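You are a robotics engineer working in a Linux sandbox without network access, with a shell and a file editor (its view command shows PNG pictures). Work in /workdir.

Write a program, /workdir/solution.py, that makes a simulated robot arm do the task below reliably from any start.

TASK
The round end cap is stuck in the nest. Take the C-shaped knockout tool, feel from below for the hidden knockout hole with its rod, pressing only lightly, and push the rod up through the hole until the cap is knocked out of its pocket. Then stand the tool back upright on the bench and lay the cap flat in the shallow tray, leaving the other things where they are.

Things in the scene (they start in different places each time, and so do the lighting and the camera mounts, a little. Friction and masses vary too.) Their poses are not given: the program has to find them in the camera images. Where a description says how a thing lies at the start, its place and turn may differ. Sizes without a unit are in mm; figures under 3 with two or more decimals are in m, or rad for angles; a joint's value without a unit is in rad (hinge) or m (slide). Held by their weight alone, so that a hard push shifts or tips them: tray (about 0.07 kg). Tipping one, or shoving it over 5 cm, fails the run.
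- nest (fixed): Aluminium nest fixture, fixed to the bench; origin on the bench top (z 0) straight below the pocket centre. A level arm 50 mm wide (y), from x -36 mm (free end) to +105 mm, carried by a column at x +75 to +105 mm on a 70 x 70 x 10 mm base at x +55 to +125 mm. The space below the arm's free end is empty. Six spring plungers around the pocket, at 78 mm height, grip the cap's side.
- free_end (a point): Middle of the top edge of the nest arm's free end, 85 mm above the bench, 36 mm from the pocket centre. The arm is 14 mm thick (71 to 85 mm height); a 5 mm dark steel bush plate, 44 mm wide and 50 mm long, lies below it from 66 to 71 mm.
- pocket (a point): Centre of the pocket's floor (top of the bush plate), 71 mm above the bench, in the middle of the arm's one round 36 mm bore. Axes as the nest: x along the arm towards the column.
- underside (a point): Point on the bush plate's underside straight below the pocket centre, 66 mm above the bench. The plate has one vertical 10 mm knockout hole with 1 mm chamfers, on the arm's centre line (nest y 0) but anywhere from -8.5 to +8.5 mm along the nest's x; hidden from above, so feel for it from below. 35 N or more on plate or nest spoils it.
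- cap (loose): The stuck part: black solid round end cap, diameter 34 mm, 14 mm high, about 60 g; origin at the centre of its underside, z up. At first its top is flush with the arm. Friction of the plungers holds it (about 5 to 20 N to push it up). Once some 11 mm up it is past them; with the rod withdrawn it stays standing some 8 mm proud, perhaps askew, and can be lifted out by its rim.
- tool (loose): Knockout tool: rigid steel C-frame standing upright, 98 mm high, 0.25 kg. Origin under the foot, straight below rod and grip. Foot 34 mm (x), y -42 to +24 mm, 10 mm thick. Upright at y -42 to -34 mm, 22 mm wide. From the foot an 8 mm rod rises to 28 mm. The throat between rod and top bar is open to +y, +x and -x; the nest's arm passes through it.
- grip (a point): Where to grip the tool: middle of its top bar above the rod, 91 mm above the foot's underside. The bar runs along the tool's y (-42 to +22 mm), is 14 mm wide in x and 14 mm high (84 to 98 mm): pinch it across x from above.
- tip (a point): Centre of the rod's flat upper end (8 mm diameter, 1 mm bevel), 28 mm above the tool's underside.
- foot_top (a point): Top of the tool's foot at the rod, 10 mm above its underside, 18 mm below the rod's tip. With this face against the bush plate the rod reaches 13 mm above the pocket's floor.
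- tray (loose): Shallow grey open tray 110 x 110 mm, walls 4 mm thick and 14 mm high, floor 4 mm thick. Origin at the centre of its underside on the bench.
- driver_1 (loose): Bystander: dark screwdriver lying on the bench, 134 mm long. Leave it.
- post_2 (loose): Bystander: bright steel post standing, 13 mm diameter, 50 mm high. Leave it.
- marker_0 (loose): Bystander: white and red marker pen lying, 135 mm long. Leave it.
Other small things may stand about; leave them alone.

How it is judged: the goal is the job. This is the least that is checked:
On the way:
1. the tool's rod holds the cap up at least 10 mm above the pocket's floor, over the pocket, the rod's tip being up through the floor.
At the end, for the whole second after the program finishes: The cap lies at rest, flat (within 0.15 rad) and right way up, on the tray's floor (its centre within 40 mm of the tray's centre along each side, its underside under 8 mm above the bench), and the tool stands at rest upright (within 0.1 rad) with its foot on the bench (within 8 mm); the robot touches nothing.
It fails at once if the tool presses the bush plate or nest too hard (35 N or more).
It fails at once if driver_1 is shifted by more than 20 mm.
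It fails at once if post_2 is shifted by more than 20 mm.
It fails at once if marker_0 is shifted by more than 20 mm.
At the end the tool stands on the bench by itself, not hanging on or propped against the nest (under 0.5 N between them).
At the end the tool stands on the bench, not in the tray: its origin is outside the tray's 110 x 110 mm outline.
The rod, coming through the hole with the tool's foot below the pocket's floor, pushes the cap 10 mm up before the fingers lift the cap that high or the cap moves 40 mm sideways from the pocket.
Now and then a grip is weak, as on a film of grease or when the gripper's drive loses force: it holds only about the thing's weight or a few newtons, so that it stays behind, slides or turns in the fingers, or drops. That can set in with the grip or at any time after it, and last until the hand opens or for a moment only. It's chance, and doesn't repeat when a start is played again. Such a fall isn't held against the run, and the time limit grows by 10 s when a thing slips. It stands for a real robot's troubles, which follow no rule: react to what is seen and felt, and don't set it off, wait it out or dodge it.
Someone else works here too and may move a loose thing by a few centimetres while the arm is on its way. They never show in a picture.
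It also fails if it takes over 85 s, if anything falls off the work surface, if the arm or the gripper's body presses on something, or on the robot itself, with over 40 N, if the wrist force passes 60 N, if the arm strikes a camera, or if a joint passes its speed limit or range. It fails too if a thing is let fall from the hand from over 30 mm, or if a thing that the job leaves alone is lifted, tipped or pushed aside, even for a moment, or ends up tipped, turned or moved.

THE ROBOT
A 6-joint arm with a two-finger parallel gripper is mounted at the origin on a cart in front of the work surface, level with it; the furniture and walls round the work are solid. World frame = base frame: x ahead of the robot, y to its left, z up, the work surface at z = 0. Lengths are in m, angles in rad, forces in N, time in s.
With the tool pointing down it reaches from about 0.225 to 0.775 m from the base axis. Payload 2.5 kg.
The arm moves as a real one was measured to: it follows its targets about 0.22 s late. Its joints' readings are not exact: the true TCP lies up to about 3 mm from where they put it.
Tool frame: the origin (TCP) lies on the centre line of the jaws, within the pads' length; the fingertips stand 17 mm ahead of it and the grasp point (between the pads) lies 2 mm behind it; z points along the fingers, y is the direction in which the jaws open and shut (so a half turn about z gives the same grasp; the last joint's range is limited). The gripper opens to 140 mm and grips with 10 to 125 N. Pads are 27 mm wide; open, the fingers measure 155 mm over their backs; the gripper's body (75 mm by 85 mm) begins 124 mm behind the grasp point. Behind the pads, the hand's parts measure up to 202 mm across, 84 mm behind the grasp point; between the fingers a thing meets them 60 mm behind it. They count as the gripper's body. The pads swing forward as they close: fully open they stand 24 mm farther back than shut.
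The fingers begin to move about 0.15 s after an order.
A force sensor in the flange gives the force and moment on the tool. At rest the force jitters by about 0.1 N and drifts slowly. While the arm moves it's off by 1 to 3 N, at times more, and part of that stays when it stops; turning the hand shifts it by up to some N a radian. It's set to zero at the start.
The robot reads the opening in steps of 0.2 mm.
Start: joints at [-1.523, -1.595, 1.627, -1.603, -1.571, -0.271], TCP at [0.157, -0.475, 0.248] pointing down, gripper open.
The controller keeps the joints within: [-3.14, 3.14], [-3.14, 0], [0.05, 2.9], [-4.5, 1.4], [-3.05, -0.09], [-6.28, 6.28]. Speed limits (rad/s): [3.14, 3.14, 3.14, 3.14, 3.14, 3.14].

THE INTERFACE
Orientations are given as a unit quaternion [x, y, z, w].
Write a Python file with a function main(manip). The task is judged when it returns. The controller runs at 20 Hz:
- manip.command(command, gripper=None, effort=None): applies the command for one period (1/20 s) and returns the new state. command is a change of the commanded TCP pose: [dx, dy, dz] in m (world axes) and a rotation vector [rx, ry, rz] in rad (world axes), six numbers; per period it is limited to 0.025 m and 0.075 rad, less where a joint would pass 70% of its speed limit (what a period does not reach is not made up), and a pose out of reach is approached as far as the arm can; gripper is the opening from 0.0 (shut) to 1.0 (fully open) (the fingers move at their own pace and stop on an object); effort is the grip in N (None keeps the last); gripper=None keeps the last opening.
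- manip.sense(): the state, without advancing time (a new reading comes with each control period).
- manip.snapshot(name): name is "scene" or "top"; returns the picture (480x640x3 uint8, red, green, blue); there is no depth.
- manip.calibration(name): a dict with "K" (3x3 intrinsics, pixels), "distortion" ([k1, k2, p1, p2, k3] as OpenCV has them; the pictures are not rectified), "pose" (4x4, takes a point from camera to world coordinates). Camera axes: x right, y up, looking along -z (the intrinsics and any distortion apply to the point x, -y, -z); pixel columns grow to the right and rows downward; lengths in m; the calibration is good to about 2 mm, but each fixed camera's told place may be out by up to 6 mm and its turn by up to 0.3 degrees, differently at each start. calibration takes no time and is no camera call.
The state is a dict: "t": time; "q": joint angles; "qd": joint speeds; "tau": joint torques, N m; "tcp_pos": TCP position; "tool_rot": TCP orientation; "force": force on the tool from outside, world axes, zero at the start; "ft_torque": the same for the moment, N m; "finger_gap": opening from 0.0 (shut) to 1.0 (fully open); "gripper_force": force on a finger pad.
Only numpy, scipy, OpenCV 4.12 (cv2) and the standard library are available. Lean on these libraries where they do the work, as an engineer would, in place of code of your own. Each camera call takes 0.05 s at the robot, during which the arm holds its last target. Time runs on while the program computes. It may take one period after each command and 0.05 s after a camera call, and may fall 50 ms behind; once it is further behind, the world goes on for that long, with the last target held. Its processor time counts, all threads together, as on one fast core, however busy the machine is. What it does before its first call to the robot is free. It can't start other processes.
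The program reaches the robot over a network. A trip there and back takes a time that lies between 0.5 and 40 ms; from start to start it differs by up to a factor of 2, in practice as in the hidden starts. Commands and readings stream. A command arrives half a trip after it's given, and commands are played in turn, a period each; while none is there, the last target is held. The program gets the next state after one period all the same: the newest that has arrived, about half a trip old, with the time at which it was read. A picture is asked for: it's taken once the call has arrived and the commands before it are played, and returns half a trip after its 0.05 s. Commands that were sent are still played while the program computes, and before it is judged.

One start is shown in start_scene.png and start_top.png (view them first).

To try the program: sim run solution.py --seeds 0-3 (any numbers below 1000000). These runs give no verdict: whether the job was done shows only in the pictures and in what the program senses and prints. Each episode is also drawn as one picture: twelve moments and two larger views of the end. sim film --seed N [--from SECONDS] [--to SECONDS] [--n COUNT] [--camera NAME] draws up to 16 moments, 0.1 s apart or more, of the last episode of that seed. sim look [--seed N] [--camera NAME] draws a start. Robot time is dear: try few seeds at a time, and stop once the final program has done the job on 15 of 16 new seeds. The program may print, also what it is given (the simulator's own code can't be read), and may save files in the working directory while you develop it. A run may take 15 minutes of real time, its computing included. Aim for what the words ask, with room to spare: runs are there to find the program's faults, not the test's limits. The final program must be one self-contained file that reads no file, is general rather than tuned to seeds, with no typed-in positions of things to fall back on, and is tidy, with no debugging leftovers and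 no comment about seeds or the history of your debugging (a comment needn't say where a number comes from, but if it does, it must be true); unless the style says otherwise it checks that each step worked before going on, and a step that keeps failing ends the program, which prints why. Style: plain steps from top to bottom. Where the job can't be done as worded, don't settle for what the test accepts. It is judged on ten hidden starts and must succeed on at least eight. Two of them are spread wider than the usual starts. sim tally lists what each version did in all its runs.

```bash
cd /workdir; ls -la; sim --help; nproc
```

View /workdir/start_scene.png

View /workdir/start_top.png

```text
total 856
drwxr-xr-x  3 agent agent   4096 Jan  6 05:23 .
drwxr-xr-x 23 root  root    4096 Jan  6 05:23 ..
drwxr-xr-x  2 agent agent   4096 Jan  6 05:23 pics
-rw-r--r--  1 agent agent 451793 Jan  1  1970 start_scene.png
-rw-r--r--  1 agent agent 408178 Jan  1  1970 start_top.png
usage: sim [-h] {run,look,film,tally} ...

positional arguments:
  {run,look,film,tally}

options:
  -h, --help            show this help message and exit
4
```

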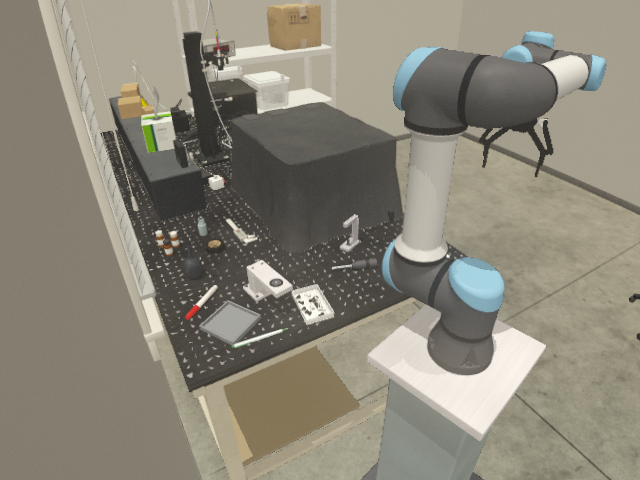

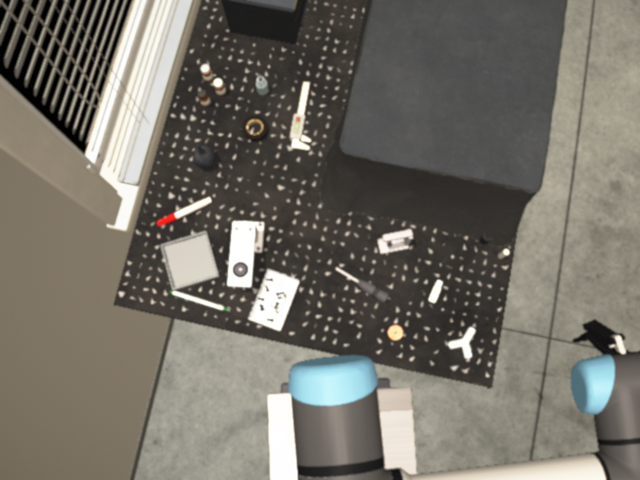

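```bash
cd /workdir; for c in run look film tally; do sim $c --help; done; ls pics; python3 -c "import cv2,scipy,numpy,sys;print(cv2.__version__,scipy.__version__,numpy.__version__,sys.version)"; python3 -c "import matplotlib"; sim look --seed 1; sim look --seed 2 --camera top; ls pics
```

```text
usage: sim run [-h] [--seeds SEEDS] [--film] program

positional arguments:
  program

options:
  -h, --help     show this help message and exit
  --seeds SEEDS
  --film
usage: sim look [-h] [--seed SEED] [--camera CAMERA]

options:
  -h, --help       show this help message and exit
  --seed SEED
  --camera CAMERA
usage: sim film [-h] [--seed SEED] [--from START] [--to STOP] [--n N]
                [--camera CAMERA]

options:
  -h, --help       show this help message and exit
  --seed SEED
  --from START
  --to STOP
  --n N
  --camera CAMERA
usage: sim tally [-h] [program]

positional arguments:
  program

options:
  -h, --help  show this help message and exit
4.12.0 1.16.1 2.3.5 3.13.15 (main, Aug  5 2026, 12:25:43) [GCC 15.3.0]
picture: /workdir/pics/look_1.png
picture: /workdir/pics/look_2.png
look_1.png
look_2.png
Traceback (most recent call last):
  File "<string>", line 1, in <module>
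    import matplotlib
ModuleNotFoundError: No module named 'matplotlib'
```

View /workdir/pics/look_1.png

View /workdir/pics/look_2.png

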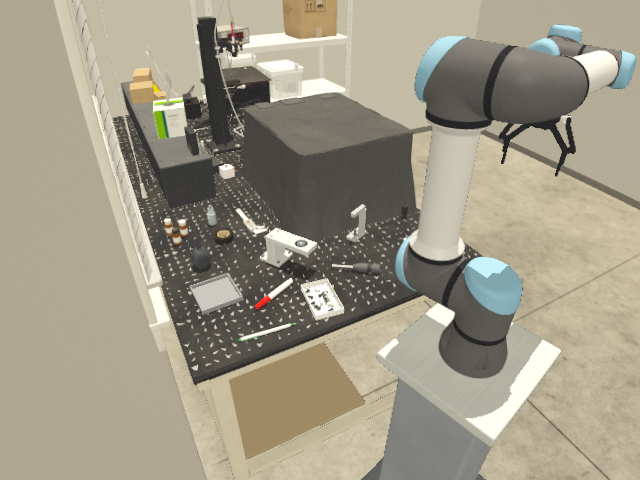

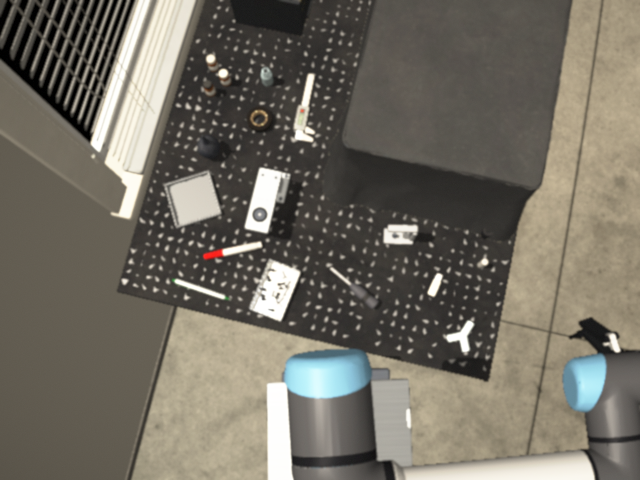

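```bash
cd /workdir; mkdir -p data; cat > cap.py <<'E'
import numpy as np, pickle, time, os
def main(manip):
    d={}
    for n in ("scene","top"):
        d[n]=[manip.snapshot(n) for _ in range(2)]
        d[n+"_cal"]=manip.calibration(n)
    d["s"]=manip.sense()
    k=len(os.listdir("/workdir/data"))
    print(k,d["scene_cal"],d["top_cal"],d["s"])
    pickle.dump(d,open(f"/workdir/data/{time.time():.3f}.pkl","wb"))
E
time sim run cap.py --seeds 0-1; ls data pics
```

```text
seed 0: ran (1.64 s)
  peaks (forces smoothed over 0.04 s; joint_speed as a share of its limit): {'wrist_N': 0.02, 'joint_speed': 0.0}
  printed:
    1 {'K': array([[425.30058215,   0.        , 317.45952789],
           [  0.        , 425.30058215, 237.99732131],
           [  0.        ,   0.        ,   1.        ]]), 'distortion': array([-0.09243567,  0.        ,  0.        ,  0.        ,  0.        ]), 'pose': array([[-0.7061698 ,  0.39342362, -0.58867824, -0.24488272],
           [-0.707681  , -0.41874805,  0.56906737,  0.6685406 ],
           [-0.02262332,  0.81845459,  0.57412565,  0.75500166],
           [ 0.        ,  0.        ,  0.        ,  1.        ]])} {'K': array([[655.20768824,   0.        , 327.01391315],
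           [  0.        , 655.20768824, 236.95795783],
           [  0.        ,   0.        ,   1.        ]]), 'distortion': array([-0.09653549,  0.        ,  0.        ,  0.        ,  0.        ]), 'pose': array([[ 0.00257031,  0.98046735, -0.1966651 ,  0.20426139],
           [-0.99999401,  0.00297639,  0.00176931,  0.03033183],
           [ 0.0023201 ,  0.19665937,  0.98046913,  1.47584283],
           [ 0.        ,  0.        ,  0.        ,  1.        ]])} {'t': 0.325, 'q': array([-1.523304, -1.5945  ,  1.6272  , -1.6035  , -1.5708  , -0.271296]), 'qd': array([ 4.44490925e-05, -4.76989756e-04, -1.42577092e-04, -5.23785212e-04,
            8.38100167e-04,  2.00808411e-04]), 'tau': array([ 1.75239497e-03, -2.25688035e+01, -2.37075624e+01, -2.63024737e+00,
            4.38285236e-03, -8.11336649e-03]), 'tcp_pos': array([ 0.15671704, -0.47481384,  0.24819886]), 'tool_rot': array([ 8.10375273e-01, -5.85911185e-01, -2.90041834e-07,  2.58110318e-06]), 'force': array([-0.05366021,  0.15544272,  0.0307897 ]), 'ft_torque': array([-0.00980129,  0.00031837, -0.00243846]), 'gripper_force': 0.0, 'finger_gap': 0.9997499999999999}
seed 1: ran (1.64 s)
  peaks (forces smoothed over 0.04 s; joint_speed as a share of its limit): {'wrist_N': 0.02, 'joint_speed': 0.0}
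  printed:
    0 {'K': array([[425.30058215,   0.        , 317.45952789],
           [  0.        , 425.30058215, 237.99732131],
           [  0.        ,   0.        ,   1.        ]]), 'distortion': array([-0.09243567,  0.        ,  0.        ,  0.        ,  0.        ]), 'pose': array([[-0.67571612,  0.42007964, -0.6057564 , -0.22871161],
           [-0.7371451 , -0.39060888,  0.55139985,  0.68692544],
           [-0.00498198,  0.81912014,  0.57360037,  0.75767081],
           [ 0.        ,  0.        ,  0.        ,  1.        ]])} {'K': array([[655.20768824,   0.        , 327.01391315],
           [  0.        , 655.20768824, 236.95795783],
           [  0.        ,   0.        ,   1.        ]]), 'distortion': array([-0.09653549,  0.        ,  0.        ,  0.        ,  0.        ]), 'pose': array([[-0.01903096,  0.98449491, -0.17437773,  0.20403762],
           [-0.99981549, -0.01828423,  0.00588792,  0.01964124],
           [ 0.00260827,  0.17445761,  0.98466123,  1.47135907],
           [ 0.        ,  0.        ,  0.        ,  1.        ]])} {'t': 0.325, 'q': array([-1.523292, -1.5945  ,  1.6272  , -1.6035  , -1.5708  , -0.271308]), 'qd': array([-5.02576375e-04, -9.17571733e-05,  3.65027401e-04,  3.08883148e-04,
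            1.90918687e-04, -1.19514323e-04]), 'tau': array([-6.25061140e-03, -2.25591215e+01, -2.37031873e+01, -2.63370775e+00,
            5.90571853e-04, -2.27969032e-03]), 'tcp_pos': array([ 0.15672274, -0.47481196,  0.24819886]), 'tool_rot': array([ 8.10382304e-01, -5.85901460e-01, -2.90041834e-07,  2.58110318e-06]), 'force': array([-0.03028391,  0.11001419, -0.04088787]), 'ft_torque': array([ 0.00709165,  0.00024986, -0.00041927]), 'gripper_force': 0.0, 'finger_gap': 0.9997499999999999}
2 run
data:
1799213087.626.pkl
1799213088.418.pkl

pics:
look_1.png
look_2.png

real	0m4.500s
user	0m0.023s
sys	0m0.004s
```

```bash
cd /workdir; mv data/1799213087.626.pkl data/s1.pkl; mv data/1799213088.418.pkl data/s0.pkl; sed -i '/print(k/d; s#/workdir/data/{time.time():.3f}.pkl#/workdir/data/new.pkl#' cap.py
for s in $(seq 2 19); do sim run cap.py --seeds $s >/dev/null; mv data/new.pkl data/s$s.pkl; done; ls data
cat > v.py <<'E'
import pickle,cv2,numpy as np
def ortho(img,cal,z,x0=0.2,x1=0.8,y0=-0.45,y1=0.55,res=0.002):
    xs=np.arange(x1,x0,-res); ys=np.arange(y1,y0,-res)
    X,Y=np.meshgrid(xs,ys,indexing='ij'); P=np.stack([X,Y,0*X+z],-1)
    T=np.linalg.inv(cal['pose']); c=P@T[:3,:3].T+T[:3,3]
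    x=c[...,0]/-c[...,2]; y=-c[...,1]/-c[...,2]; r=1+cal['distortion'][0]*(x*x+y*y); K=cal['K']
    return cv2.remap(img,(K[0,0]*x*r+K[0,2]).astype('f4'),(K[1,1]*y*r+K[1,2]).astype('f4'),cv2.INTER_CUBIC)
if __name__=="__main__":
  ims=[ortho(d['top'][0],d['top_cal'],0) for d in (pickle.load(open(f'data/s{i}.pkl','rb')) for i in range(20))]
  cv2.imwrite('pics/a.png',np.vstack([np.hstack(ims[i*4:i*4+4]) for i in range(5)])[...,::-1])
E
python3 v.py
```

View /workdir/pics/a.png

```text
s0.pkl
s1.pkl
s10.pkl
s11.pkl
s12.pkl
s13.pkl
s14.pkl
s15.pkl
s16.pkl
s17.pkl
s18.pkl
s19.pkl
s2.pkl
s3.pkl
s4.pkl
s5.pkl
s6.pkl
s7.pkl
s8.pkl
s9.pkl
```

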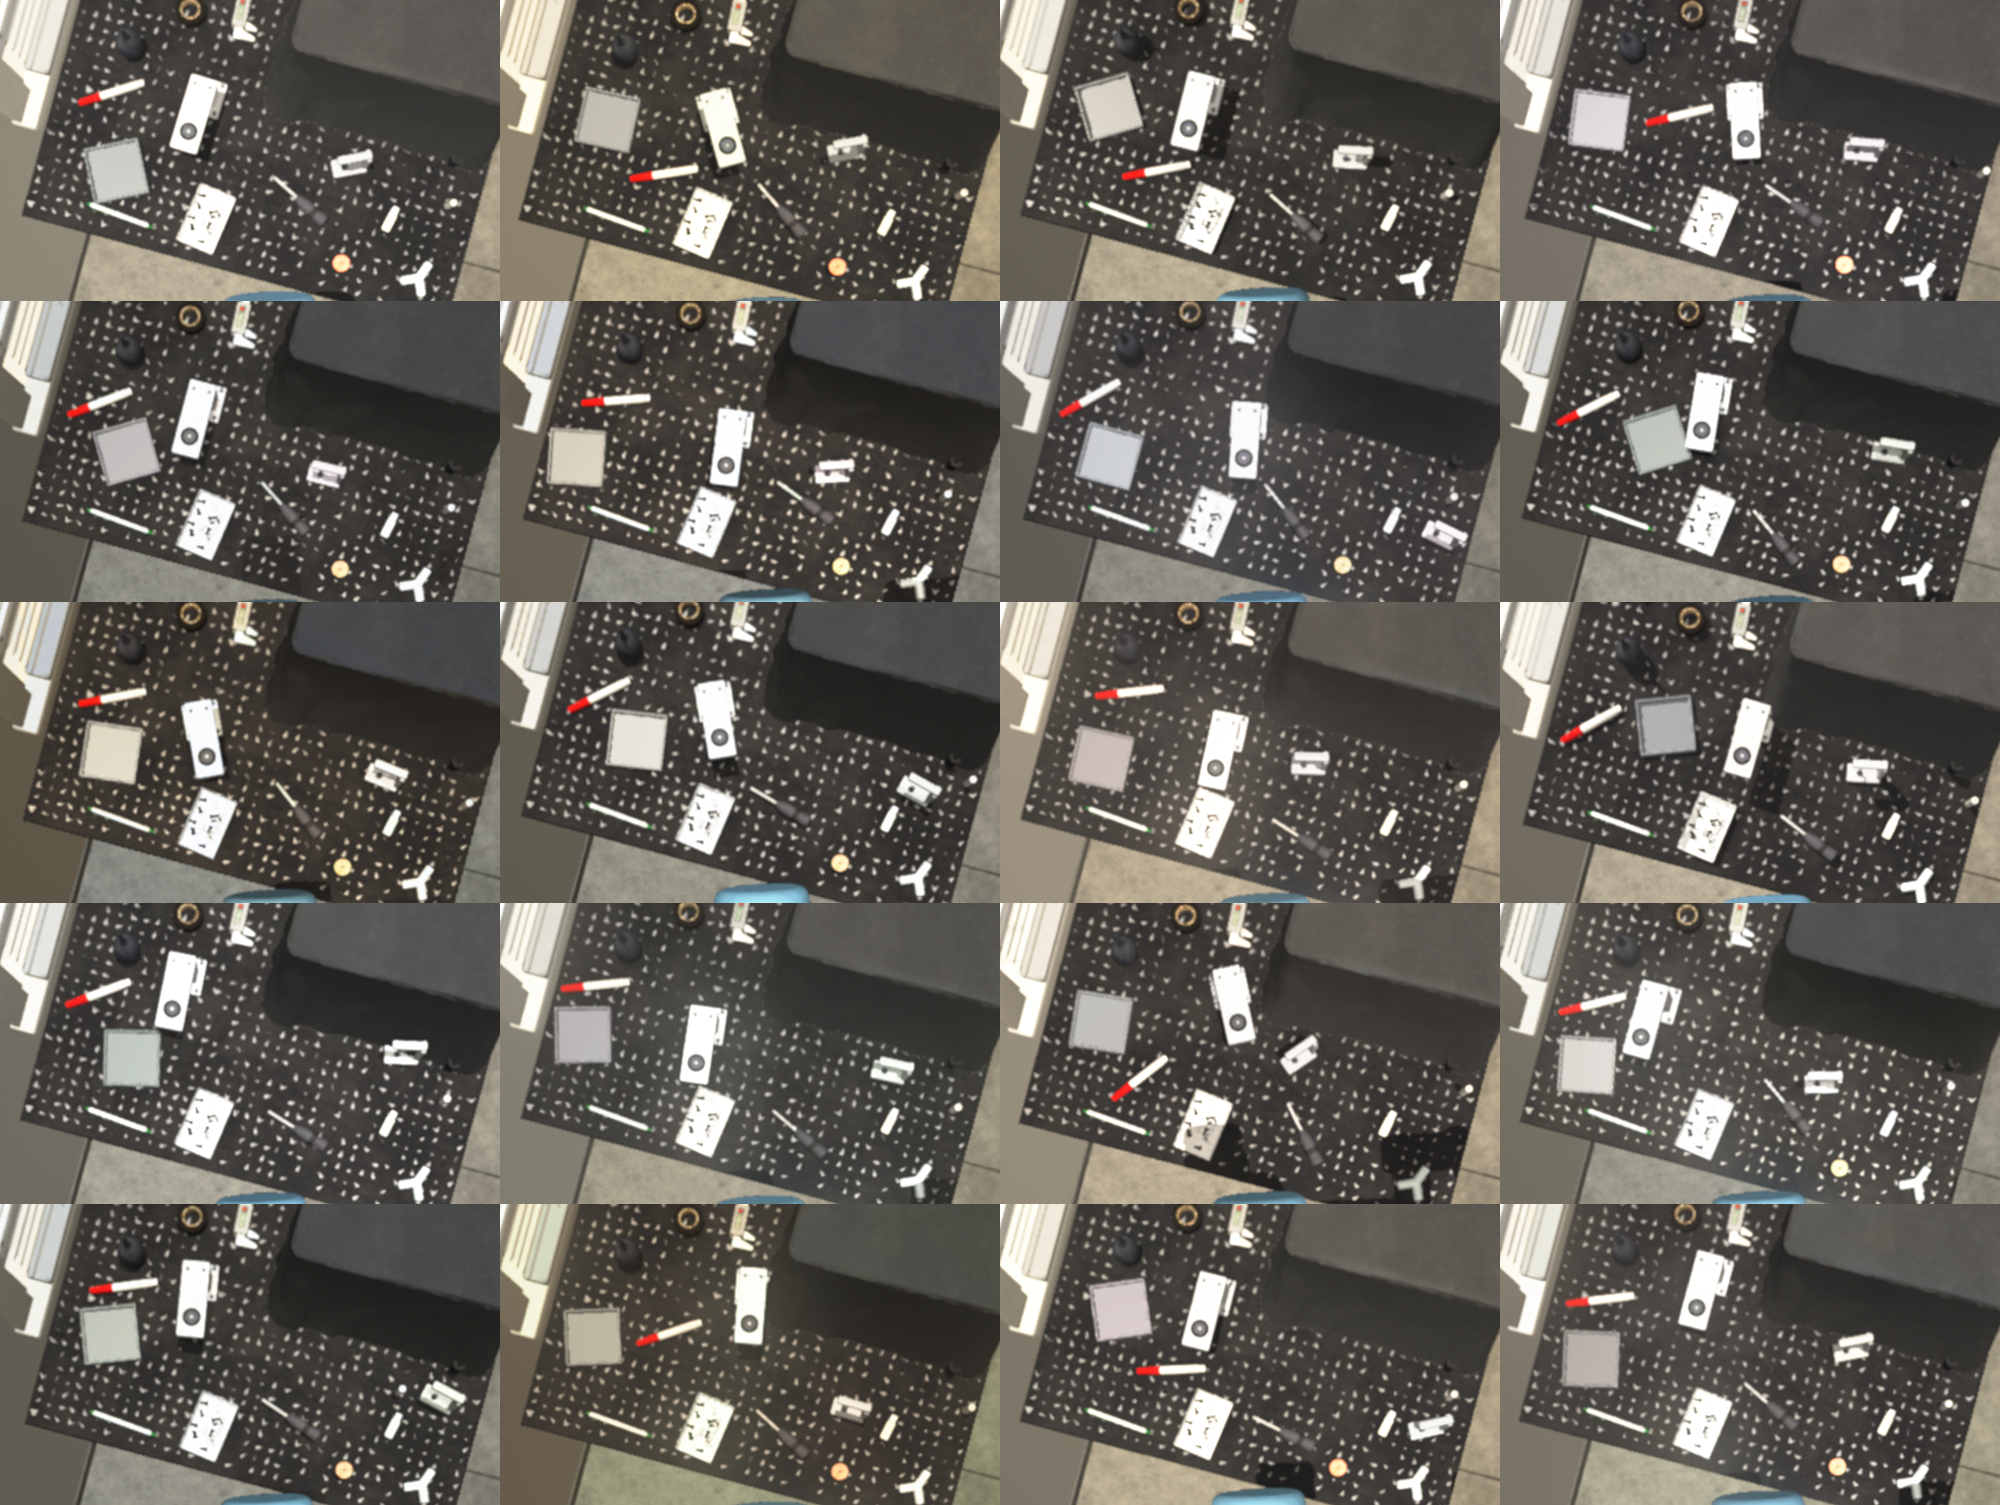

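```bash
cd /workdir; cat > v2.py <<'E'
import pickle,cv2,numpy as np
rows=[]
for i in (0,6,14):
    d=pickle.load(open(f'data/s{i}.pkl','rb'))
    a=cv2.resize(d['top'][0][170:370,140:530],None,fx=2.6,fy=2.6,interpolation=cv2.INTER_CUBIC)
    b=cv2.resize(d['scene'][0][180:353,160:470],None,fx=3,fy=3,interpolation=cv2.INTER_CUBIC)
    rows.append(np.hstack([a[:519],b[:519]]))
    print((d['top'][0].astype(float)-d['top'][1]).std(),(d['scene'][0].astype(float)-d['scene'][1]).std())
cv2.imwrite('pics/a.png',np.vstack(rows)[...,::-1])
E
python3 v2.py
```

View /workdir/pics/a.png

```text
0.9258002184213534 1.8227190189217348
0.9685053706581158 1.6443374169230205
0.9457971935061716 1.7207404787769718
```

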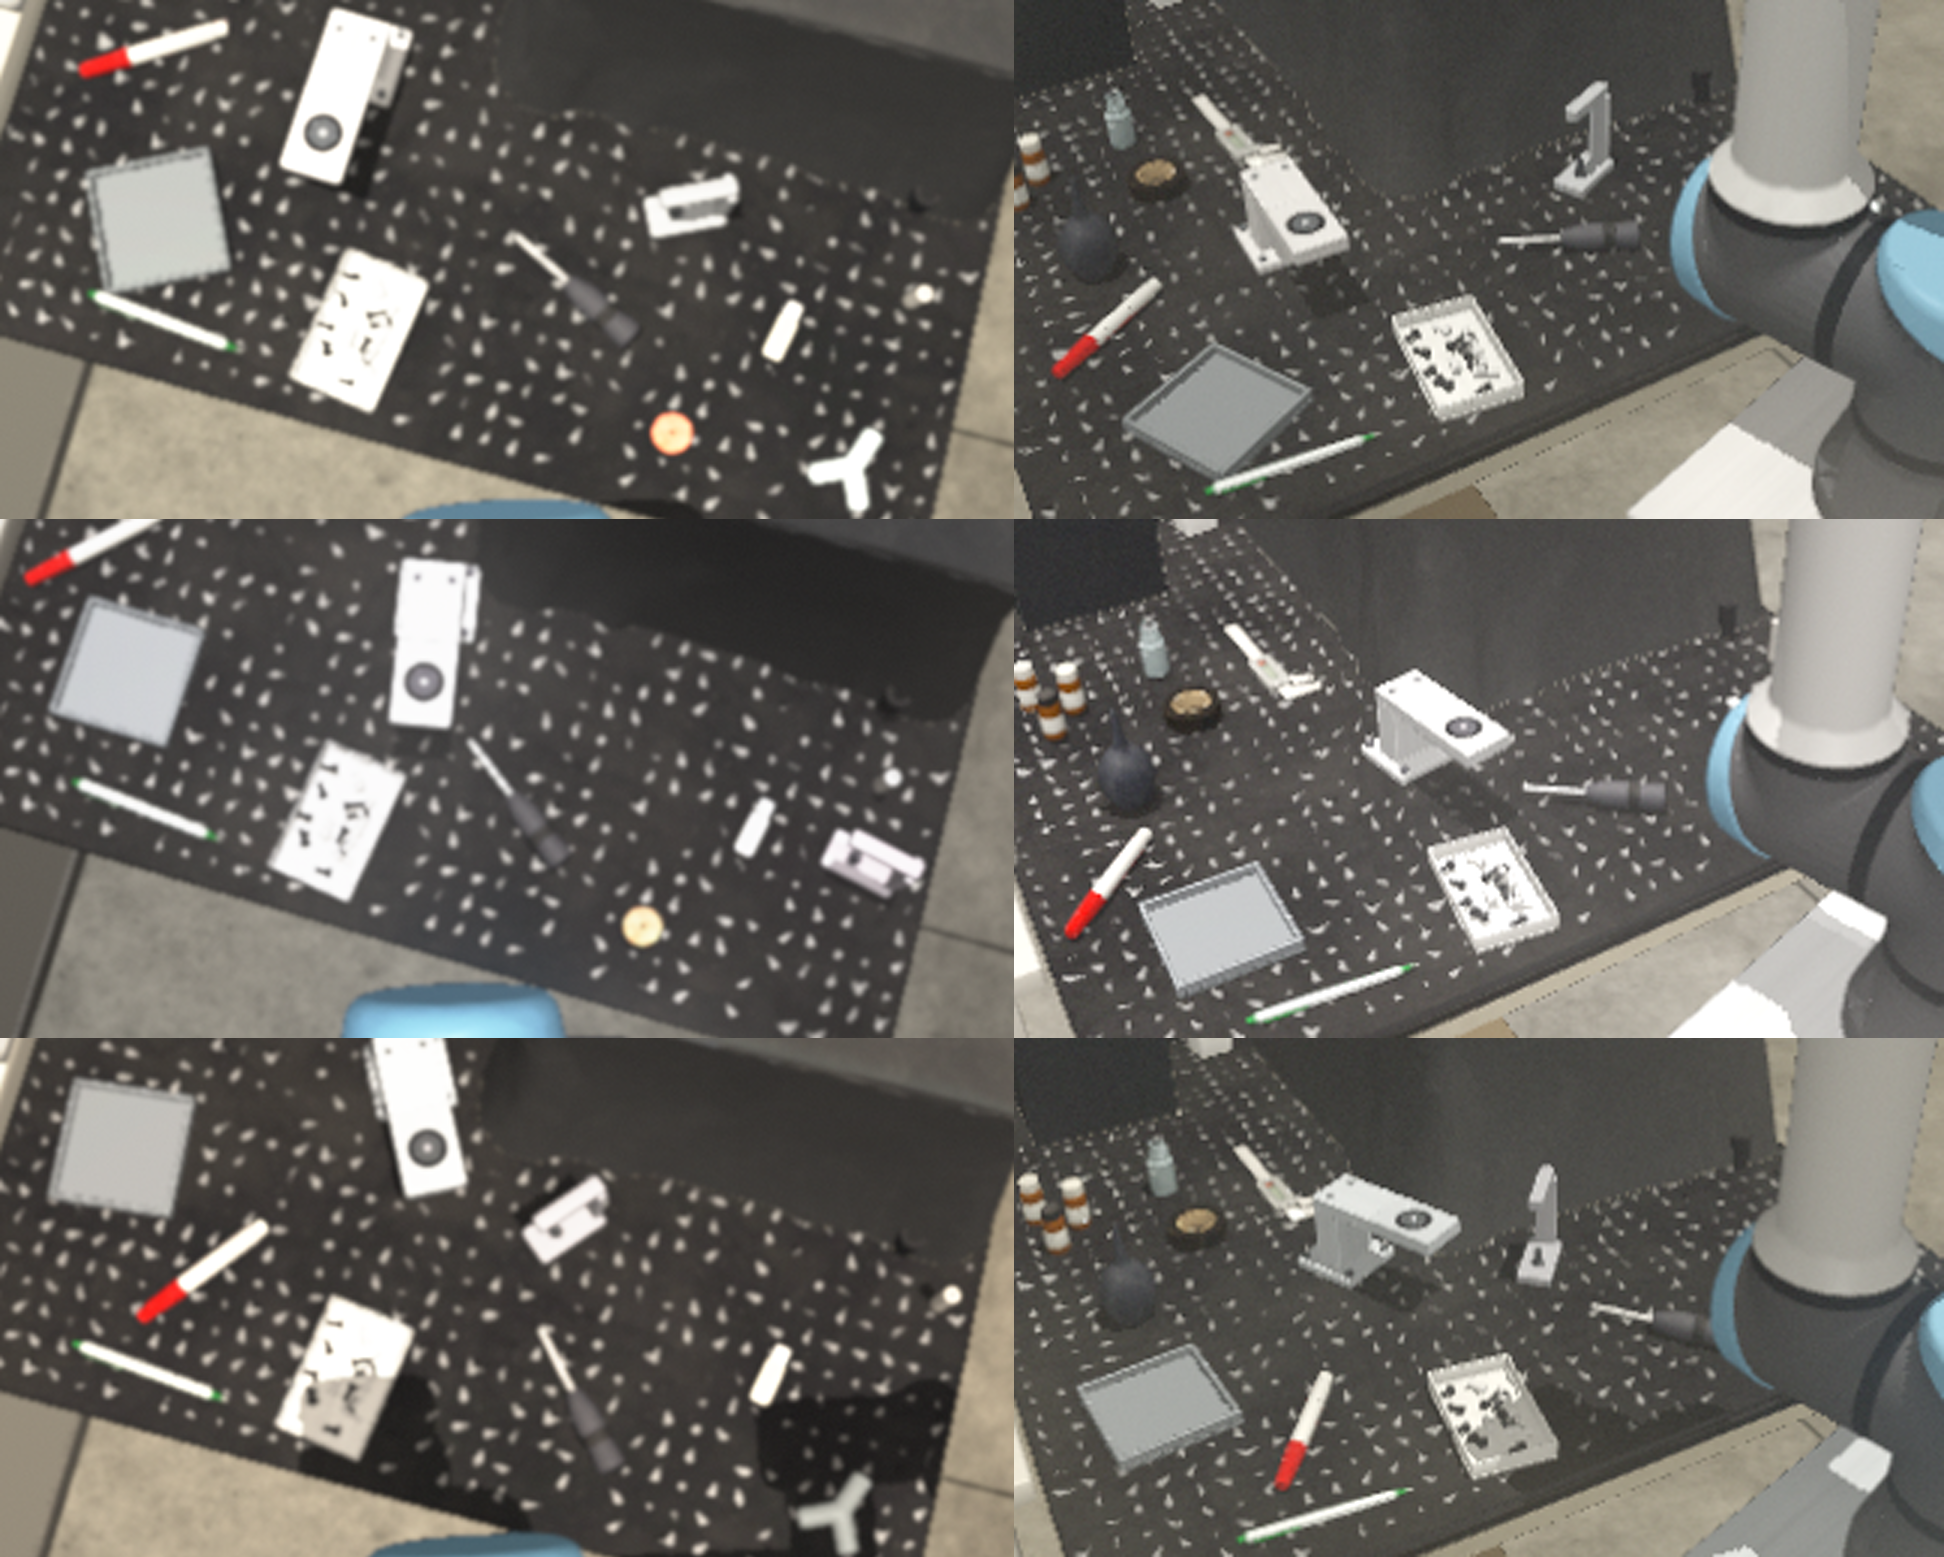

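```bash
cd /workdir; cat > vis.py <<'E'
import cv2
import numpy as np
from scipy.optimize import least_squares
from scipy.spatial.transform import Rotation

cv2.setNumThreads(1)
MM = 1e-3

# ---------------------------------------------------------------- shapes
# A shape is a list of convex parts, lowest first; a part is a list of faces
# (corners, outward normal, paint). Faces of one paint share one brightness.
TOP, SIDE, DARK, FLOOR = 1, 2, 6, 7      # SIDE to SIDE + 3: the four upright directions
NOMINAL_SHADE = np.array([0, 1, .65, .65, .65, .65, .1, 1], np.float32)


def prism(outline, z0, z1, top=TOP, side=None):
    low, high = (np.c_[outline, np.full(len(outline), z)] * MM for z in (z0, z1))
    faces = [(high, np.array([0., 0., 1.]), top)]
    for i in range(len(outline) if z1 > z0 else 0):
        normal = np.cross(low[i] - low[i - 1], [0, 0, 1])
        faces.append((np.array([low[i - 1], low[i], high[i], high[i - 1]]), normal, side or SIDE + i))
    return faces


def box(x0, x1, y0, y1, z0, z1, **paint):
    return prism([(x0, y0), (x1, y0), (x1, y1), (x0, y1)], z0, z1, **paint)


def cylinder(radius, z0, z1, sides=16, top=DARK, side=DARK):
    a = np.arange(sides) * 2 * np.pi / sides
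    return prism(radius * np.c_[np.cos(a), np.sin(a)], z0, z1, top, side)


class Shape:
    def __init__(self, *parts):
        faces = [face for part in parts for face in part]
        self.points = np.vstack([f[0] for f in faces])
        self.normals = np.array([f[1] for f in faces])
        self.paints = [f[2] for f in faces]
        self.starts = np.cumsum([0] + [len(f[0]) for f in faces])
        self.centre = (self.points.min(0) + self.points.max(0)) / 2


NEST = Shape(box(55, 125, -35, 35, 0, 10), box(75, 105, -25, 25, 10, 71),
             box(-36, 105, -25, 25, 71, 85), cylinder(18, 85, 85))
TOOL = Shape(box(-17, 17, -42, 24, 0, 10), box(-11, 11, -42, -34, 10, 84),
             cylinder(4, 10, 28, sides=6), box(-7, 7, -42, 22, 84, 98))
TRAY = Shape(box(-55, 55, -55, 55, 0, 14), box(-51, 51, -51, 51, 14, 14, top=FLOOR))


def yaw_matrix(yaw):
    c, s = np.cos(yaw), np.sin(yaw)
    return np.array([[c, -s, 0], [s, c, 0], [0, 0, 1]])


def on_bench(p):
    return np.array([p[0], p[1], 0.]), yaw_matrix(p[2])


class View:
    """One picture with its calibration."""

    def __init__(self, picture, cal):
        self.picture = picture
        self.grey = picture.min(axis=2).astype(np.float32)
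        self.K, self.dist = np.array(cal["K"]), np.array(cal["distortion"])
        self.eye = np.array(cal["pose"])[:3, 3]
        self.axes = np.array(cal["pose"])[:3, :3] * [1, -1, -1]

    def project(self, points):
        local = (np.atleast_2d(points) - self.eye) @ self.axes
        return cv2.projectPoints(local, np.zeros(3), np.zeros(3), self.K, self.dist)[0][:, 0]

    def ground(self, pixels, z):
        flat = cv2.undistortPoints(np.array(pixels, float).reshape(-1, 1, 2), self.K, self.dist)[:, 0]
        rays = np.c_[flat, np.ones(len(flat))] @ self.axes.T
        return self.eye + rays * ((z - self.eye[2]) / rays[:, 2:])

    def window(self, shape, pos, rot, margin):
        px = self.project(shape.points @ rot.T + pos)
        low = np.clip(px.min(0) - margin, 0, [632, 472]).astype(int)
        high = np.clip(px.max(0) + margin, low + 8, [640, 480]).astype(int)
        return low, high

    def crop(self, window, image=None):
        (u0, v0), (u1, v1) = window
        return (self.grey if image is None else image)[v0:v1, u0:u1]

    def paint(self, shape, pos, rot, window, zoom):
        low, high = window
        points = shape.points @ rot.T + pos
        px = np.round(((self.project(points) - low + .5) * zoom - .5) * 16).astype(np.int32)
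        facing = np.sum((shape.normals @ rot.T) * (self.eye - points[shape.starts[:-1]]), axis=1) > 0
        canvas = np.zeros((high - low)[::-1] * zoom, np.uint8)
        for i in np.flatnonzero(facing):
            cv2.fillConvexPoly(canvas, px[shape.starts[i]:shape.starts[i + 1]], shape.paints[i], shift=4)
        return canvas

    def explain(self, shape, pos, rot, window):
        """Picture minus the drawn shape, each paint being given its best brightness."""
        seen = self.crop(window)
        canvas = self.paint(shape, pos, rot, window, 4)
        layers = [cv2.resize(cv2.compare(canvas, paint, cv2.CMP_EQ), seen.shape[::-1], interpolation=cv2.INTER_AREA)
                  for paint in [0] + sorted(set(shape.paints))]
        A = cv2.GaussianBlur(np.dstack(layers).astype(np.float32), (5, 5), .9).reshape(seen.size, -1) / 255
        shades = np.linalg.solve(A.T @ A + .01 * np.eye(len(layers)), A.T @ seen.ravel())
        return seen.ravel() - A @ shades

    def fit(self, shape, place, guess, steps):
        guess, steps = np.array(guess, float), np.array(steps)
        window = self.window(shape, *place(guess), 7)
        def misfit(d):
            return self.explain(shape, *place(guess + d * steps), window)
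        def slopes(d):
            return np.array([(misfit(d + e) - misfit(d - e)) / 2 for e in np.eye(len(d))]).T
        best = least_squares(misfit, np.zeros(len(guess)), slopes, loss="soft_l1", f_scale=25, max_nfev=10, ftol=2e-3, method='dogbox')
        return guess + best.x * steps, 1 - best.fun.var() / self.crop(window).var()

    def search(self, shape, spots, yaws, reach):
        """Template search round each spot; (score, [x, y, yaw]) with the best first."""
        found = []
        for spot in spots:
            for yaw in yaws:
                rot = yaw_matrix(yaw)
                pos = (spot - rot @ shape.centre) * [1, 1, 0]
                inner = self.window(shape, pos, rot, 5)
                outer = self.window(shape, pos, rot, 5 + reach)
                template = cv2.GaussianBlur(NOMINAL_SHADE[self.paint(shape, pos, rot, inner, 1)], (3, 3), .8)
                _, score, _, at = cv2.minMaxLoc(cv2.matchTemplate(self.crop(outer), template, cv2.TM_CCOEFF_NORMED))
                centre = self.project(pos + rot @ shape.centre) + at + outer[0] - inner[0]
                pos = self.ground(centre, shape.centre[2])[0] - rot @ shape.centre
                found.append((score, np.array([pos[0], pos[1], yaw])))
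        return sorted(found, key=lambda f: -f[0])

    def bright_spots(self, width, z):
        """Middles of the bright patches, at least `width` pixels wide, that lie within the arm's reach."""
        solid = cv2.morphologyEx(self.grey, cv2.MORPH_OPEN, np.ones((width, width), np.uint8))
        middle = self.project([.5, 0, 0])[0].astype(int)
        bench = np.median(self.crop((middle - 60, middle + 60)))
        _, _, stats, centres = cv2.connectedComponentsWithStats((solid > bench + 45).astype(np.uint8))
        ...
E
cat > t.py <<'E'
from vis import *
import pickle
for i in range(20):
    d=pickle.load(open(f'data/s{i}.pkl','rb'))
    v=View(d['top'][0],d['top_cal']); m=v.project([.5,0,0])[0].astype(int)
    print(i,np.percentile(v.crop((m-60,m+60)),[10,50,90,99]))
d=pickle.load(open(f'data/s0.pkl','rb'))
cv2.imwrite('pics/a.png',np.hstack([cv2.resize(d['scene'][0][80:280,200:440],None,fx=4,fy=4,interpolation=cv2.INTER_CUBIC),cv2.resize(d['top'][0][70:270,310:570],None,fx=4,fy=4,interpolation=cv2.INTER_CUBIC)])[...,::-1].astype(float)*1.8)
E
python3 t.py
```

View /workdir/pics/a.png

```text
0 [ 54.  60. 152. 255.]
1 [ 42.  54. 231. 254.]
2 [ 43.  53. 135. 254.]
3 [ 51.  60. 253. 255.]
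4 [ 39.  53. 155. 252.]
5 [ 38.  56. 252. 254.]
6 [ 52.  71. 245. 252.]
7 [ 40.  55. 170. 255.]
8 [ 38.  48. 143. 251.]
9 [ 35.  56. 248. 254.]
10 [ 55.  70. 251. 255.]
11 [ 41.  54. 240. 255.]
12 [ 41.  60. 121. 255.]
13 [ 51.  66. 156. 255.]
14 [ 51.   57.  241.1 255. ]
15 [ 45.   69.5 152.  254. ]
16 [ 35.  53. 125. 253.]
17 [ 46.  57. 207. 251.]
18 [ 52.  57. 157. 255.]
19 [ 49.  63. 140. 255.]
[ WARN:0@0.441] global loadsave.cpp:1063 imwrite_ Unsupported depth image for selected encoder is fallbacked to CV_8U.
```

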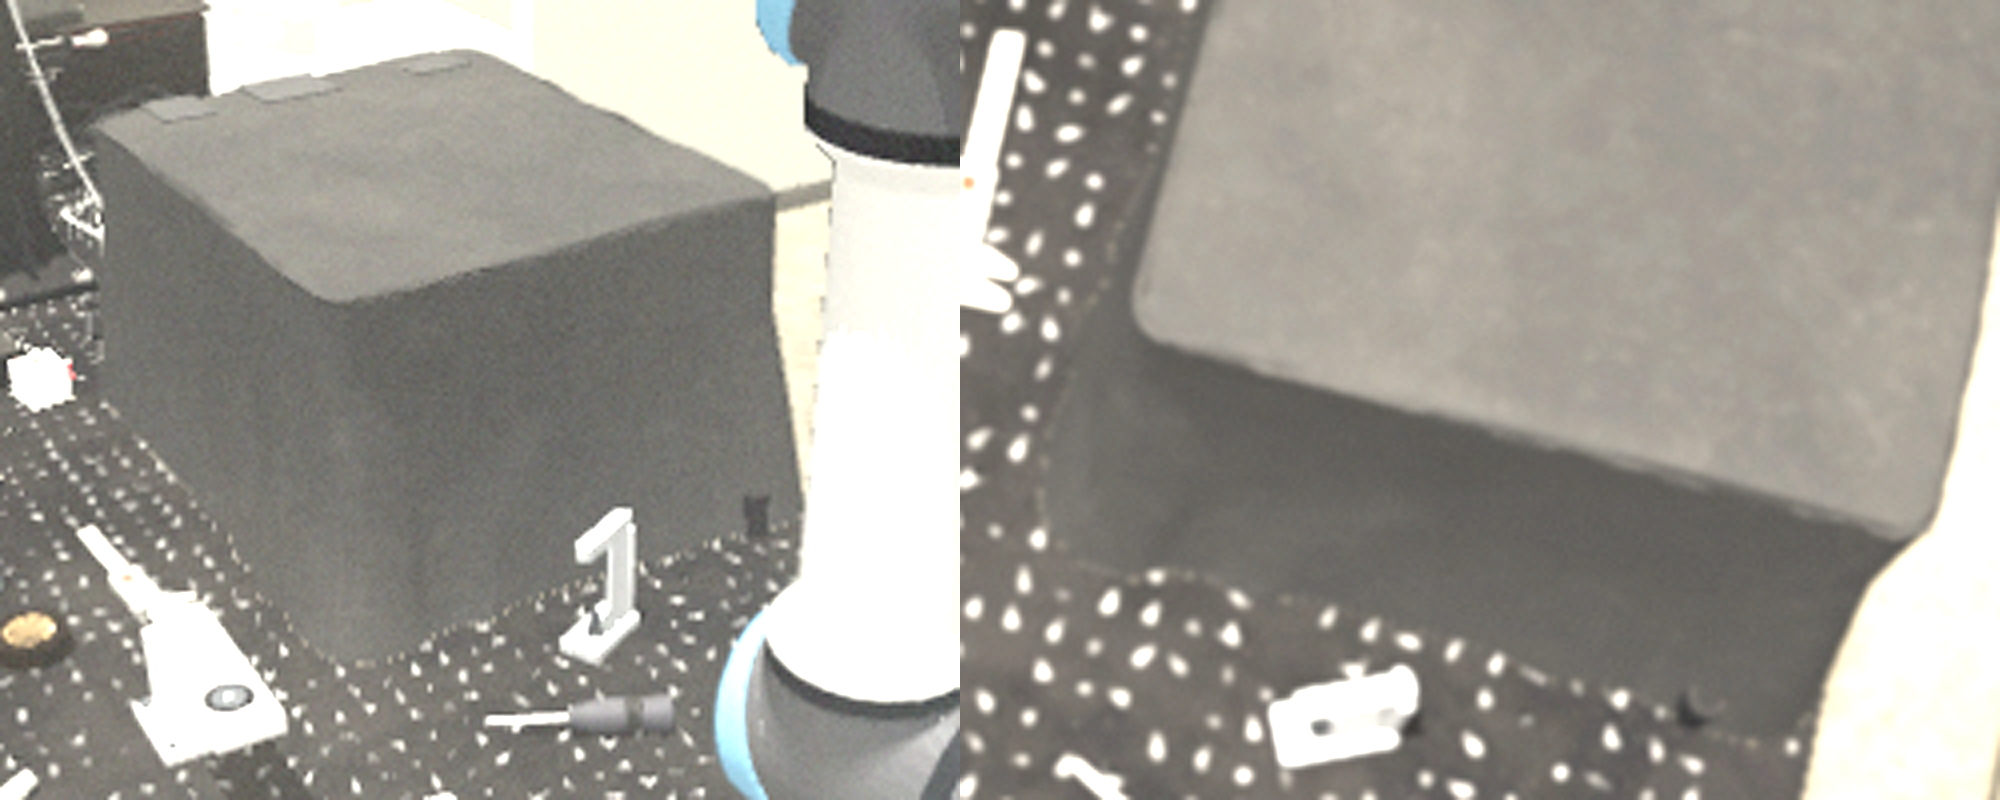

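```bash
cd /workdir; python3 - <<'E'
s=open('vis.py').read()
i=s.index("    def bright_spots")
s=s[:i]+'''    def bright_spots(self, width, z):
        """Middles of the bright patches, about `width` pixels wide or more, that lie before the robot."""
        middle = self.project([.5, 0, 0])[0].astype(int)
        bench = np.median(self.crop((middle - 80, middle + 80)))
        depth = cv2.distanceTransform((self.grey > bench + 40).astype(np.uint8), cv2.DIST_L2, 3)
        depth = cv2.GaussianBlur(depth, (0, 0), width / 3)
        peaks = (depth == cv2.dilate(depth, np.ones((15, 15)))) & (depth > width / 4) & (depth < 2 * width)
        spots = self.ground(np.argwhere(peaks)[:, ::-1], z)
        return [s for s in spots if s[0] > .2 and .25 < np.hypot(s[0], s[1]) < .78]
'''
open('vis.py','w').write(s)
E
cat > t.py <<'E'
from vis import *
import pickle,time
d=pickle.load(open(f'data/s0.pkl','rb'))
T=View(d['top'][0],d['top_cal']);S=View(d['scene'][0],d['scene_cal'])
for a,b in (((283.75,155),(356.25,153.75)),((393,128.75),(548.75,203.75))):
    z=min(np.arange(0,.5,.002),key=lambda z:np.linalg.norm(S.ground(a,z)-T.ground(b,z))); print(S.ground(a,z),T.ground(b,z))
print(T.ground([(332,208),(410,222),(510,255)],0))
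rows=[]
for i in range(20):
    d=pickle.load(open(f'data/s{i}.pkl','rb'))
    T=View(d['top'][0],d['top_cal']);S=View(d['scene'][0],d['scene_cal'])
    for nm,sh,w,yaws,reach in (('nest',NEST,16,np.arange(24)*np.pi/12,18),('tool',TOOL,7,np.arange(24)*np.pi/12,12),('tray',TRAY,30,np.arange(6)*np.pi/12,12)):
        t=time.time()
        sp=T.bright_spots(w,sh.centre[2]); f=T.search(sh,sp,yaws,reach); t1=time.time()
        other=next((g for g in f if np.linalg.norm(g[1][:2]-f[0][1][:2])>.04),(0,))
        flip=next((g for g in f if np.cos(g[1][2]-f[0][1][2])<0),(0,))
        p,sc=T.fit(sh,on_bench,f[0][1],[.001,.001,.03]); t2=time.time()
        q,sq=S.fit(sh,on_bench,p,[.001,.001,.03])
        print(i,nm,len(sp),'%.2f oth %.2f flip %.2f'%(f[0][0],other[0],flip[0]),p.round(3),'%.2f %.2f'%(sc,sq),((q-p)*1000).round(1),'t %.2f %.2f'%(t1-t,t2-t1))
E
python3 t.py
```

```text
[[ 0.60514322 -0.03175352  0.27      ]] [[ 0.61007669 -0.0278431   0.27      ]]
[[ 0.50569973 -0.40193067  0.268     ]] [[ 0.51297673 -0.39819381  0.268     ]]
[[ 0.56879785  0.01628489  0.        ]
 [ 0.53614906 -0.16413249  0.        ]
 [ 0.45917416 -0.39402813  0.        ]]
0 nest 7 0.93 oth 0.72 flip 0.72 [0.52  0.166 5.998] 0.91 0.80 [-12.3  -1.7 -12.5] t 0.13 0.04
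0 tool 14 0.92 oth 0.66 flip 0.87 [ 0.465 -0.136  0.202] 0.87 0.87 [-14.5   1.8  -0.2] t 0.18 0.02
0 tray 3 0.88 oth 0.70 flip 0.00 [0.457 0.316 0.215] 0.78 0.50 [-12.1  -1.2   5.7] t 0.02 0.03
1 nest 6 0.93 oth 0.67 flip 0.66 [0.493 0.091 0.264] 0.87 0.73 [ 2.9 -2.4 -6.5] t 0.11 0.02
1 tool 12 0.87 oth 0.66 flip 0.81 [ 0.496 -0.129  0.166] 0.79 0.81 [ 1.8 -1.3 18.5] t 0.16 0.02
1 tray 4 0.93 oth 0.70 flip 0.00 [0.56  0.334 1.354] 0.90 0.80 [ 1.1 -3.9 -1.3] t 0.02 0.03
2 nest 6 0.93 oth 0.69 flip 0.69 [0.525 0.165 6.052] 0.91 0.78 [-13.5   7.5 -13.4] t 0.11 0.04
2 tool 12 0.93 oth 0.70 flip 0.87 [ 0.481 -0.138 -0.057] 0.92 0.87 [-15.   13.9  -9.1] t 0.15 0.02
2 tray 3 0.93 oth 0.67 flip 0.00 [0.583 0.331 0.28 ] 0.89 0.80 [-13.8   4.3  -8.2] t 0.02 0.03
3 nest 7 0.93 oth 0.72 flip 0.72 [0.507 0.057 0.047] 0.95 0.77 [ 2.3  5.6 -3.8] t 0.13 0.03
3 tool 11 0.88 oth 0.65 flip 0.84 [ 0.496 -0.161 -0.06 ] 0.84 0.83 [ 3.8  4.5 -3.2] t 0.14 0.02
3 tray 5 0.91 oth 0.71 flip 0.00 [0.557 0.349 1.44 ] 0.92 0.83 [-0.6  4.6 10.1] t 0.02 0.04
4 nest 11 0.96 oth 0.73 flip 0.73 [0.512 0.164 6.022] 0.95 0.79 [6.3 0.2 9.8] t 0.19 0.02
4 tool 14 0.94 oth 0.65 flip 0.89 [ 0.452 -0.088  6.057] 0.89 0.85 [ 6.9 -1.   3.8] t 0.18 0.02
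4 tray 4 0.92 oth 0.70 flip 0.00 [0.497 0.295 0.273] 0.85 0.61 [ 1.7  3.1 10.1] t 0.02 0.03
5 nest 7 0.82 oth 0.76 flip 0.76 [0.456 0.094 6.144] 0.89 0.87 [6.  1.7 6.3] t 0.13 0.06
5 tool 12 0.92 oth 0.71 flip 0.87 [ 0.453 -0.103  0.069] 0.91 0.67 [ 7.3  1.3 15.2] t 0.15 0.02
5 tray 3 0.92 oth 0.64 flip 0.00 [ 0.485  0.394 -0.066] 0.89 0.63 [-0.5  0.3  3.1] t 0.02 0.03
6 nest 6 0.88 oth 0.71 flip 0.71 [ 0.47   0.06  -0.074] 0.94 0.90 [6.5 1.4 7.3] t 0.11 0.04
6 tool 21 0.92 oth 0.72 flip 0.83 [ 0.336 -0.319  5.826] 0.88 0.10 [-13.3 -11.5 382.7] t 0.27 0.03
6 tray 4 0.94 oth 0.68 flip 0.00 [0.488 0.328 1.304] 0.91 0.62 [1.4 3.4 0.9] t 0.02 0.03
7 nest 9 0.82 oth 0.71 flip 0.71 [0.524 0.141 6.119] 0.79 0.73 [-11.5   2.5  -9.6] t 0.17 0.06
7 tool 13 0.87 oth 0.64 flip 0.82 [ 0.497 -0.216  6.124] 0.84 0.82 [-13.6   6.2  14.1] t 0.17 0.02
7 tray 4 0.74 oth 0.70 flip 0.00 [0.52  0.234 0.308] 0.56 0.68 [-11.8   4.  -23.2] t 0.02 0.04
8 nest 7 0.90 oth 0.68 flip 0.68 [0.475 0.131 0.178] 0.94 0.84 [ 8.6 -2.2 -6.8] t 0.13 0.05
8 tool 11 0.92 oth 0.65 flip 0.85 [ 0.452 -0.205  5.906] 0.91 0.79 [10.3 -3.7 19.8] t 0.14 0.02
8 tray 4 0.91 oth 0.70 flip 0.00 [0.498 0.325 1.419] 0.93 0.59 [ 3.7 -0.7 -7.3] t 0.02 0.04
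9 nest 12 0.85 oth 0.70 flip 0.70 [0.511 0.106 0.164] 0.93 0.70 [-11.8   1.2  14.5] t 0.21 0.05
9 tool 11 0.86 oth 0.66 flip 0.80 [ 0.426 -0.27   5.789] 0.72 0.46 [-13.7   2.5 -69. ] t 0.14 0.03
9 tray 6 0.90 oth 0.71 flip 0.00 [ 0.521  0.274 -0.116] 0.92 0.69 [-11.5   3.8  -7.1] t 0.03 0.04
10 nest 13 0.91 oth 0.70 flip 0.70 [0.453 0.114 6.071] 0.87 0.88 [ 0.3 -1.9  0.4] t 0.23 0.04
10 tool 11 0.94 oth 0.66 flip 0.88 [ 0.472 -0.056 -0.02 ] 0.89 0.84 [-0.4 -1.  -7. ] t 0.14 0.02
10 tray 6 0.95 oth 0.63 flip 0.00 [0.485 0.346 1.364] 0.92 0.69 [ 0.1 -1.2 -6.7] t 0.03 0.03
11 nest 9 0.94 oth 0.70 flip 0.70 [0.476 0.064 6.021] 0.90 0.93 [  2.3   2.4 -20.4] t 0.17 0.02
11 tool 11 0.95 oth 0.65 flip 0.90 [ 0.458 -0.166 -0.058] 0.93 0.91 [ 3.   0.9 13.3] t 0.15 0.02
11 tray 5 0.87 oth 0.69 flip 0.00 [0.55  0.217 0.101] 0.87 0.79 [2.5 1.9 1.5] t 0.03 0.04
12 nest 6 0.91 oth 0.73 flip 0.73 [0.567 0.196 6.081] 0.88 0.73 [-0.9 -6.9  5.5] t 0.11 0.06
12 tool 14 0.88 oth 0.66 flip 0.84 [ 0.496 -0.24  -0.038] 0.84 0.76 [ 0.1 -6.7 12. ] t 0.18 0.02
12 tray 3 0.87 oth 0.69 flip 0.00 [ 0.487  0.285 -0.029] 0.77 0.58 [-3.2 -2.7  6.5] t 0.02 0.03
13 nest 13 0.84 oth 0.67 flip 0.63 [0.466 0.15  6.139] 0.91 0.81 [-5.9 -4.3 -4.6] t 0.24 0.05
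13 tool 13 0.93 oth 0.66 flip 0.87 [ 0.463 -0.216  6.062] 0.90 0.88 [-5.9 -5.3 18. ] t 0.17 0.02
13 tray 8 0.93 oth 0.65 flip 0.00 [0.534 0.381 0.009] 0.89 0.49 [-7.2 -0.6  2.1] t 0.04 0.02
14 nest 8 0.93 oth 0.68 flip 0.68 [0.541 0.072 0.211] 0.94 0.73 [ 1.2 -1.2 18.3] t 0.15 0.04
14 tool 13 0.94 oth 0.67 flip 0.89 [ 0.484 -0.038  0.6  ] 0.94 0.91 [ 0.8  0.3 13.7] t 0.17 0.03
14 tray 2 0.92 oth 0.56 flip 0.00 [0.561 0.346 1.415] 0.91 0.84 [  2.4   0.2 -11.3] t 0.01 0.04
15 nest 12 0.91 oth 0.73 flip 0.73 [0.513 0.255 6.006] 0.84 0.84 [-6.3 -5.8 -1.5] t 0.22 0.04
15 tool 28 0.92 oth 0.69 flip 0.86 [ 0.437 -0.082  0.013] 0.88 0.73 [-8.9 -0.7  1.3] t 0.36 0.01
15 tray 4 0.93 oth 0.71 flip 0.00 [ 0.474  0.374 -0.062] 0.93 0.63 [ -5.2  -4.4 -12.5] t 0.02 0.04
16 nest 7 0.83 oth 0.73 flip 0.73 [ 0.553  0.16  -0.097] 0.94 0.69 [-1.4 11.  -5.9] t 0.13 0.03
16 tool 13 0.90 oth 0.65 flip 0.84 [ 0.414 -0.315  5.793] 0.87 0.19 [-10.6   3.8  60.5] t 0.17 0.03
16 tray 3 0.89 oth 0.70 flip 0.00 [0.537 0.328 0.098] 0.89 0.62 [-0.4 11.9 -5.3] t 0.02 0.04
17 nest 16 0.88 oth 0.73 flip 0.73 [ 0.541  0.05  -0.055] 0.87 0.86 [ 10.7   2.3 -25. ] t 0.30 0.04
17 tool 26 0.92 oth 0.69 flip 0.85 [ 0.392 -0.136  6.02 ] 0.87 0.55 [ 11.7   0.3 -26.3] t 0.34 0.02
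17 tray 3 0.90 oth 0.47 flip 0.00 [0.531 0.361 0.046] 0.90 0.76 [ 9.4  4.  -7.5] t 0.02 0.03
18 nest 7 0.94 oth 0.68 flip 0.67 [0.531 0.143 6.028] 0.93 0.77 [-5.1 -4.5 -2.7] t 0.14 0.05
18 tool 11 0.94 oth 0.67 flip 0.91 [ 0.348 -0.29   0.23 ] 0.91 0.11 [-12.8  -4.2 -87.5] t 0.14 0.02
18 tray 4 0.92 oth 0.71 flip 0.00 [0.586 0.307 0.144] 0.93 0.84 [-5.4 -4.9 -2.4] t 0.02 0.04
19 nest 10 0.96 oth 0.73 flip 0.73 [0.572 0.15  6.017] 0.93 0.80 [-9.3 -2.7  3.6] t 0.19 0.04
19 tool 14 0.93 oth 0.66 flip 0.88 [ 0.504 -0.14   0.203] 0.90 0.86 [-7.8 -2.8  8.7] t 0.18 0.02
19 tray 5 0.93 oth 0.72 flip 0.00 [ 0.488  0.365 -0.041] 0.94 0.55 [-9.8 -0.8 -3.1] t 0.02 0.03
```

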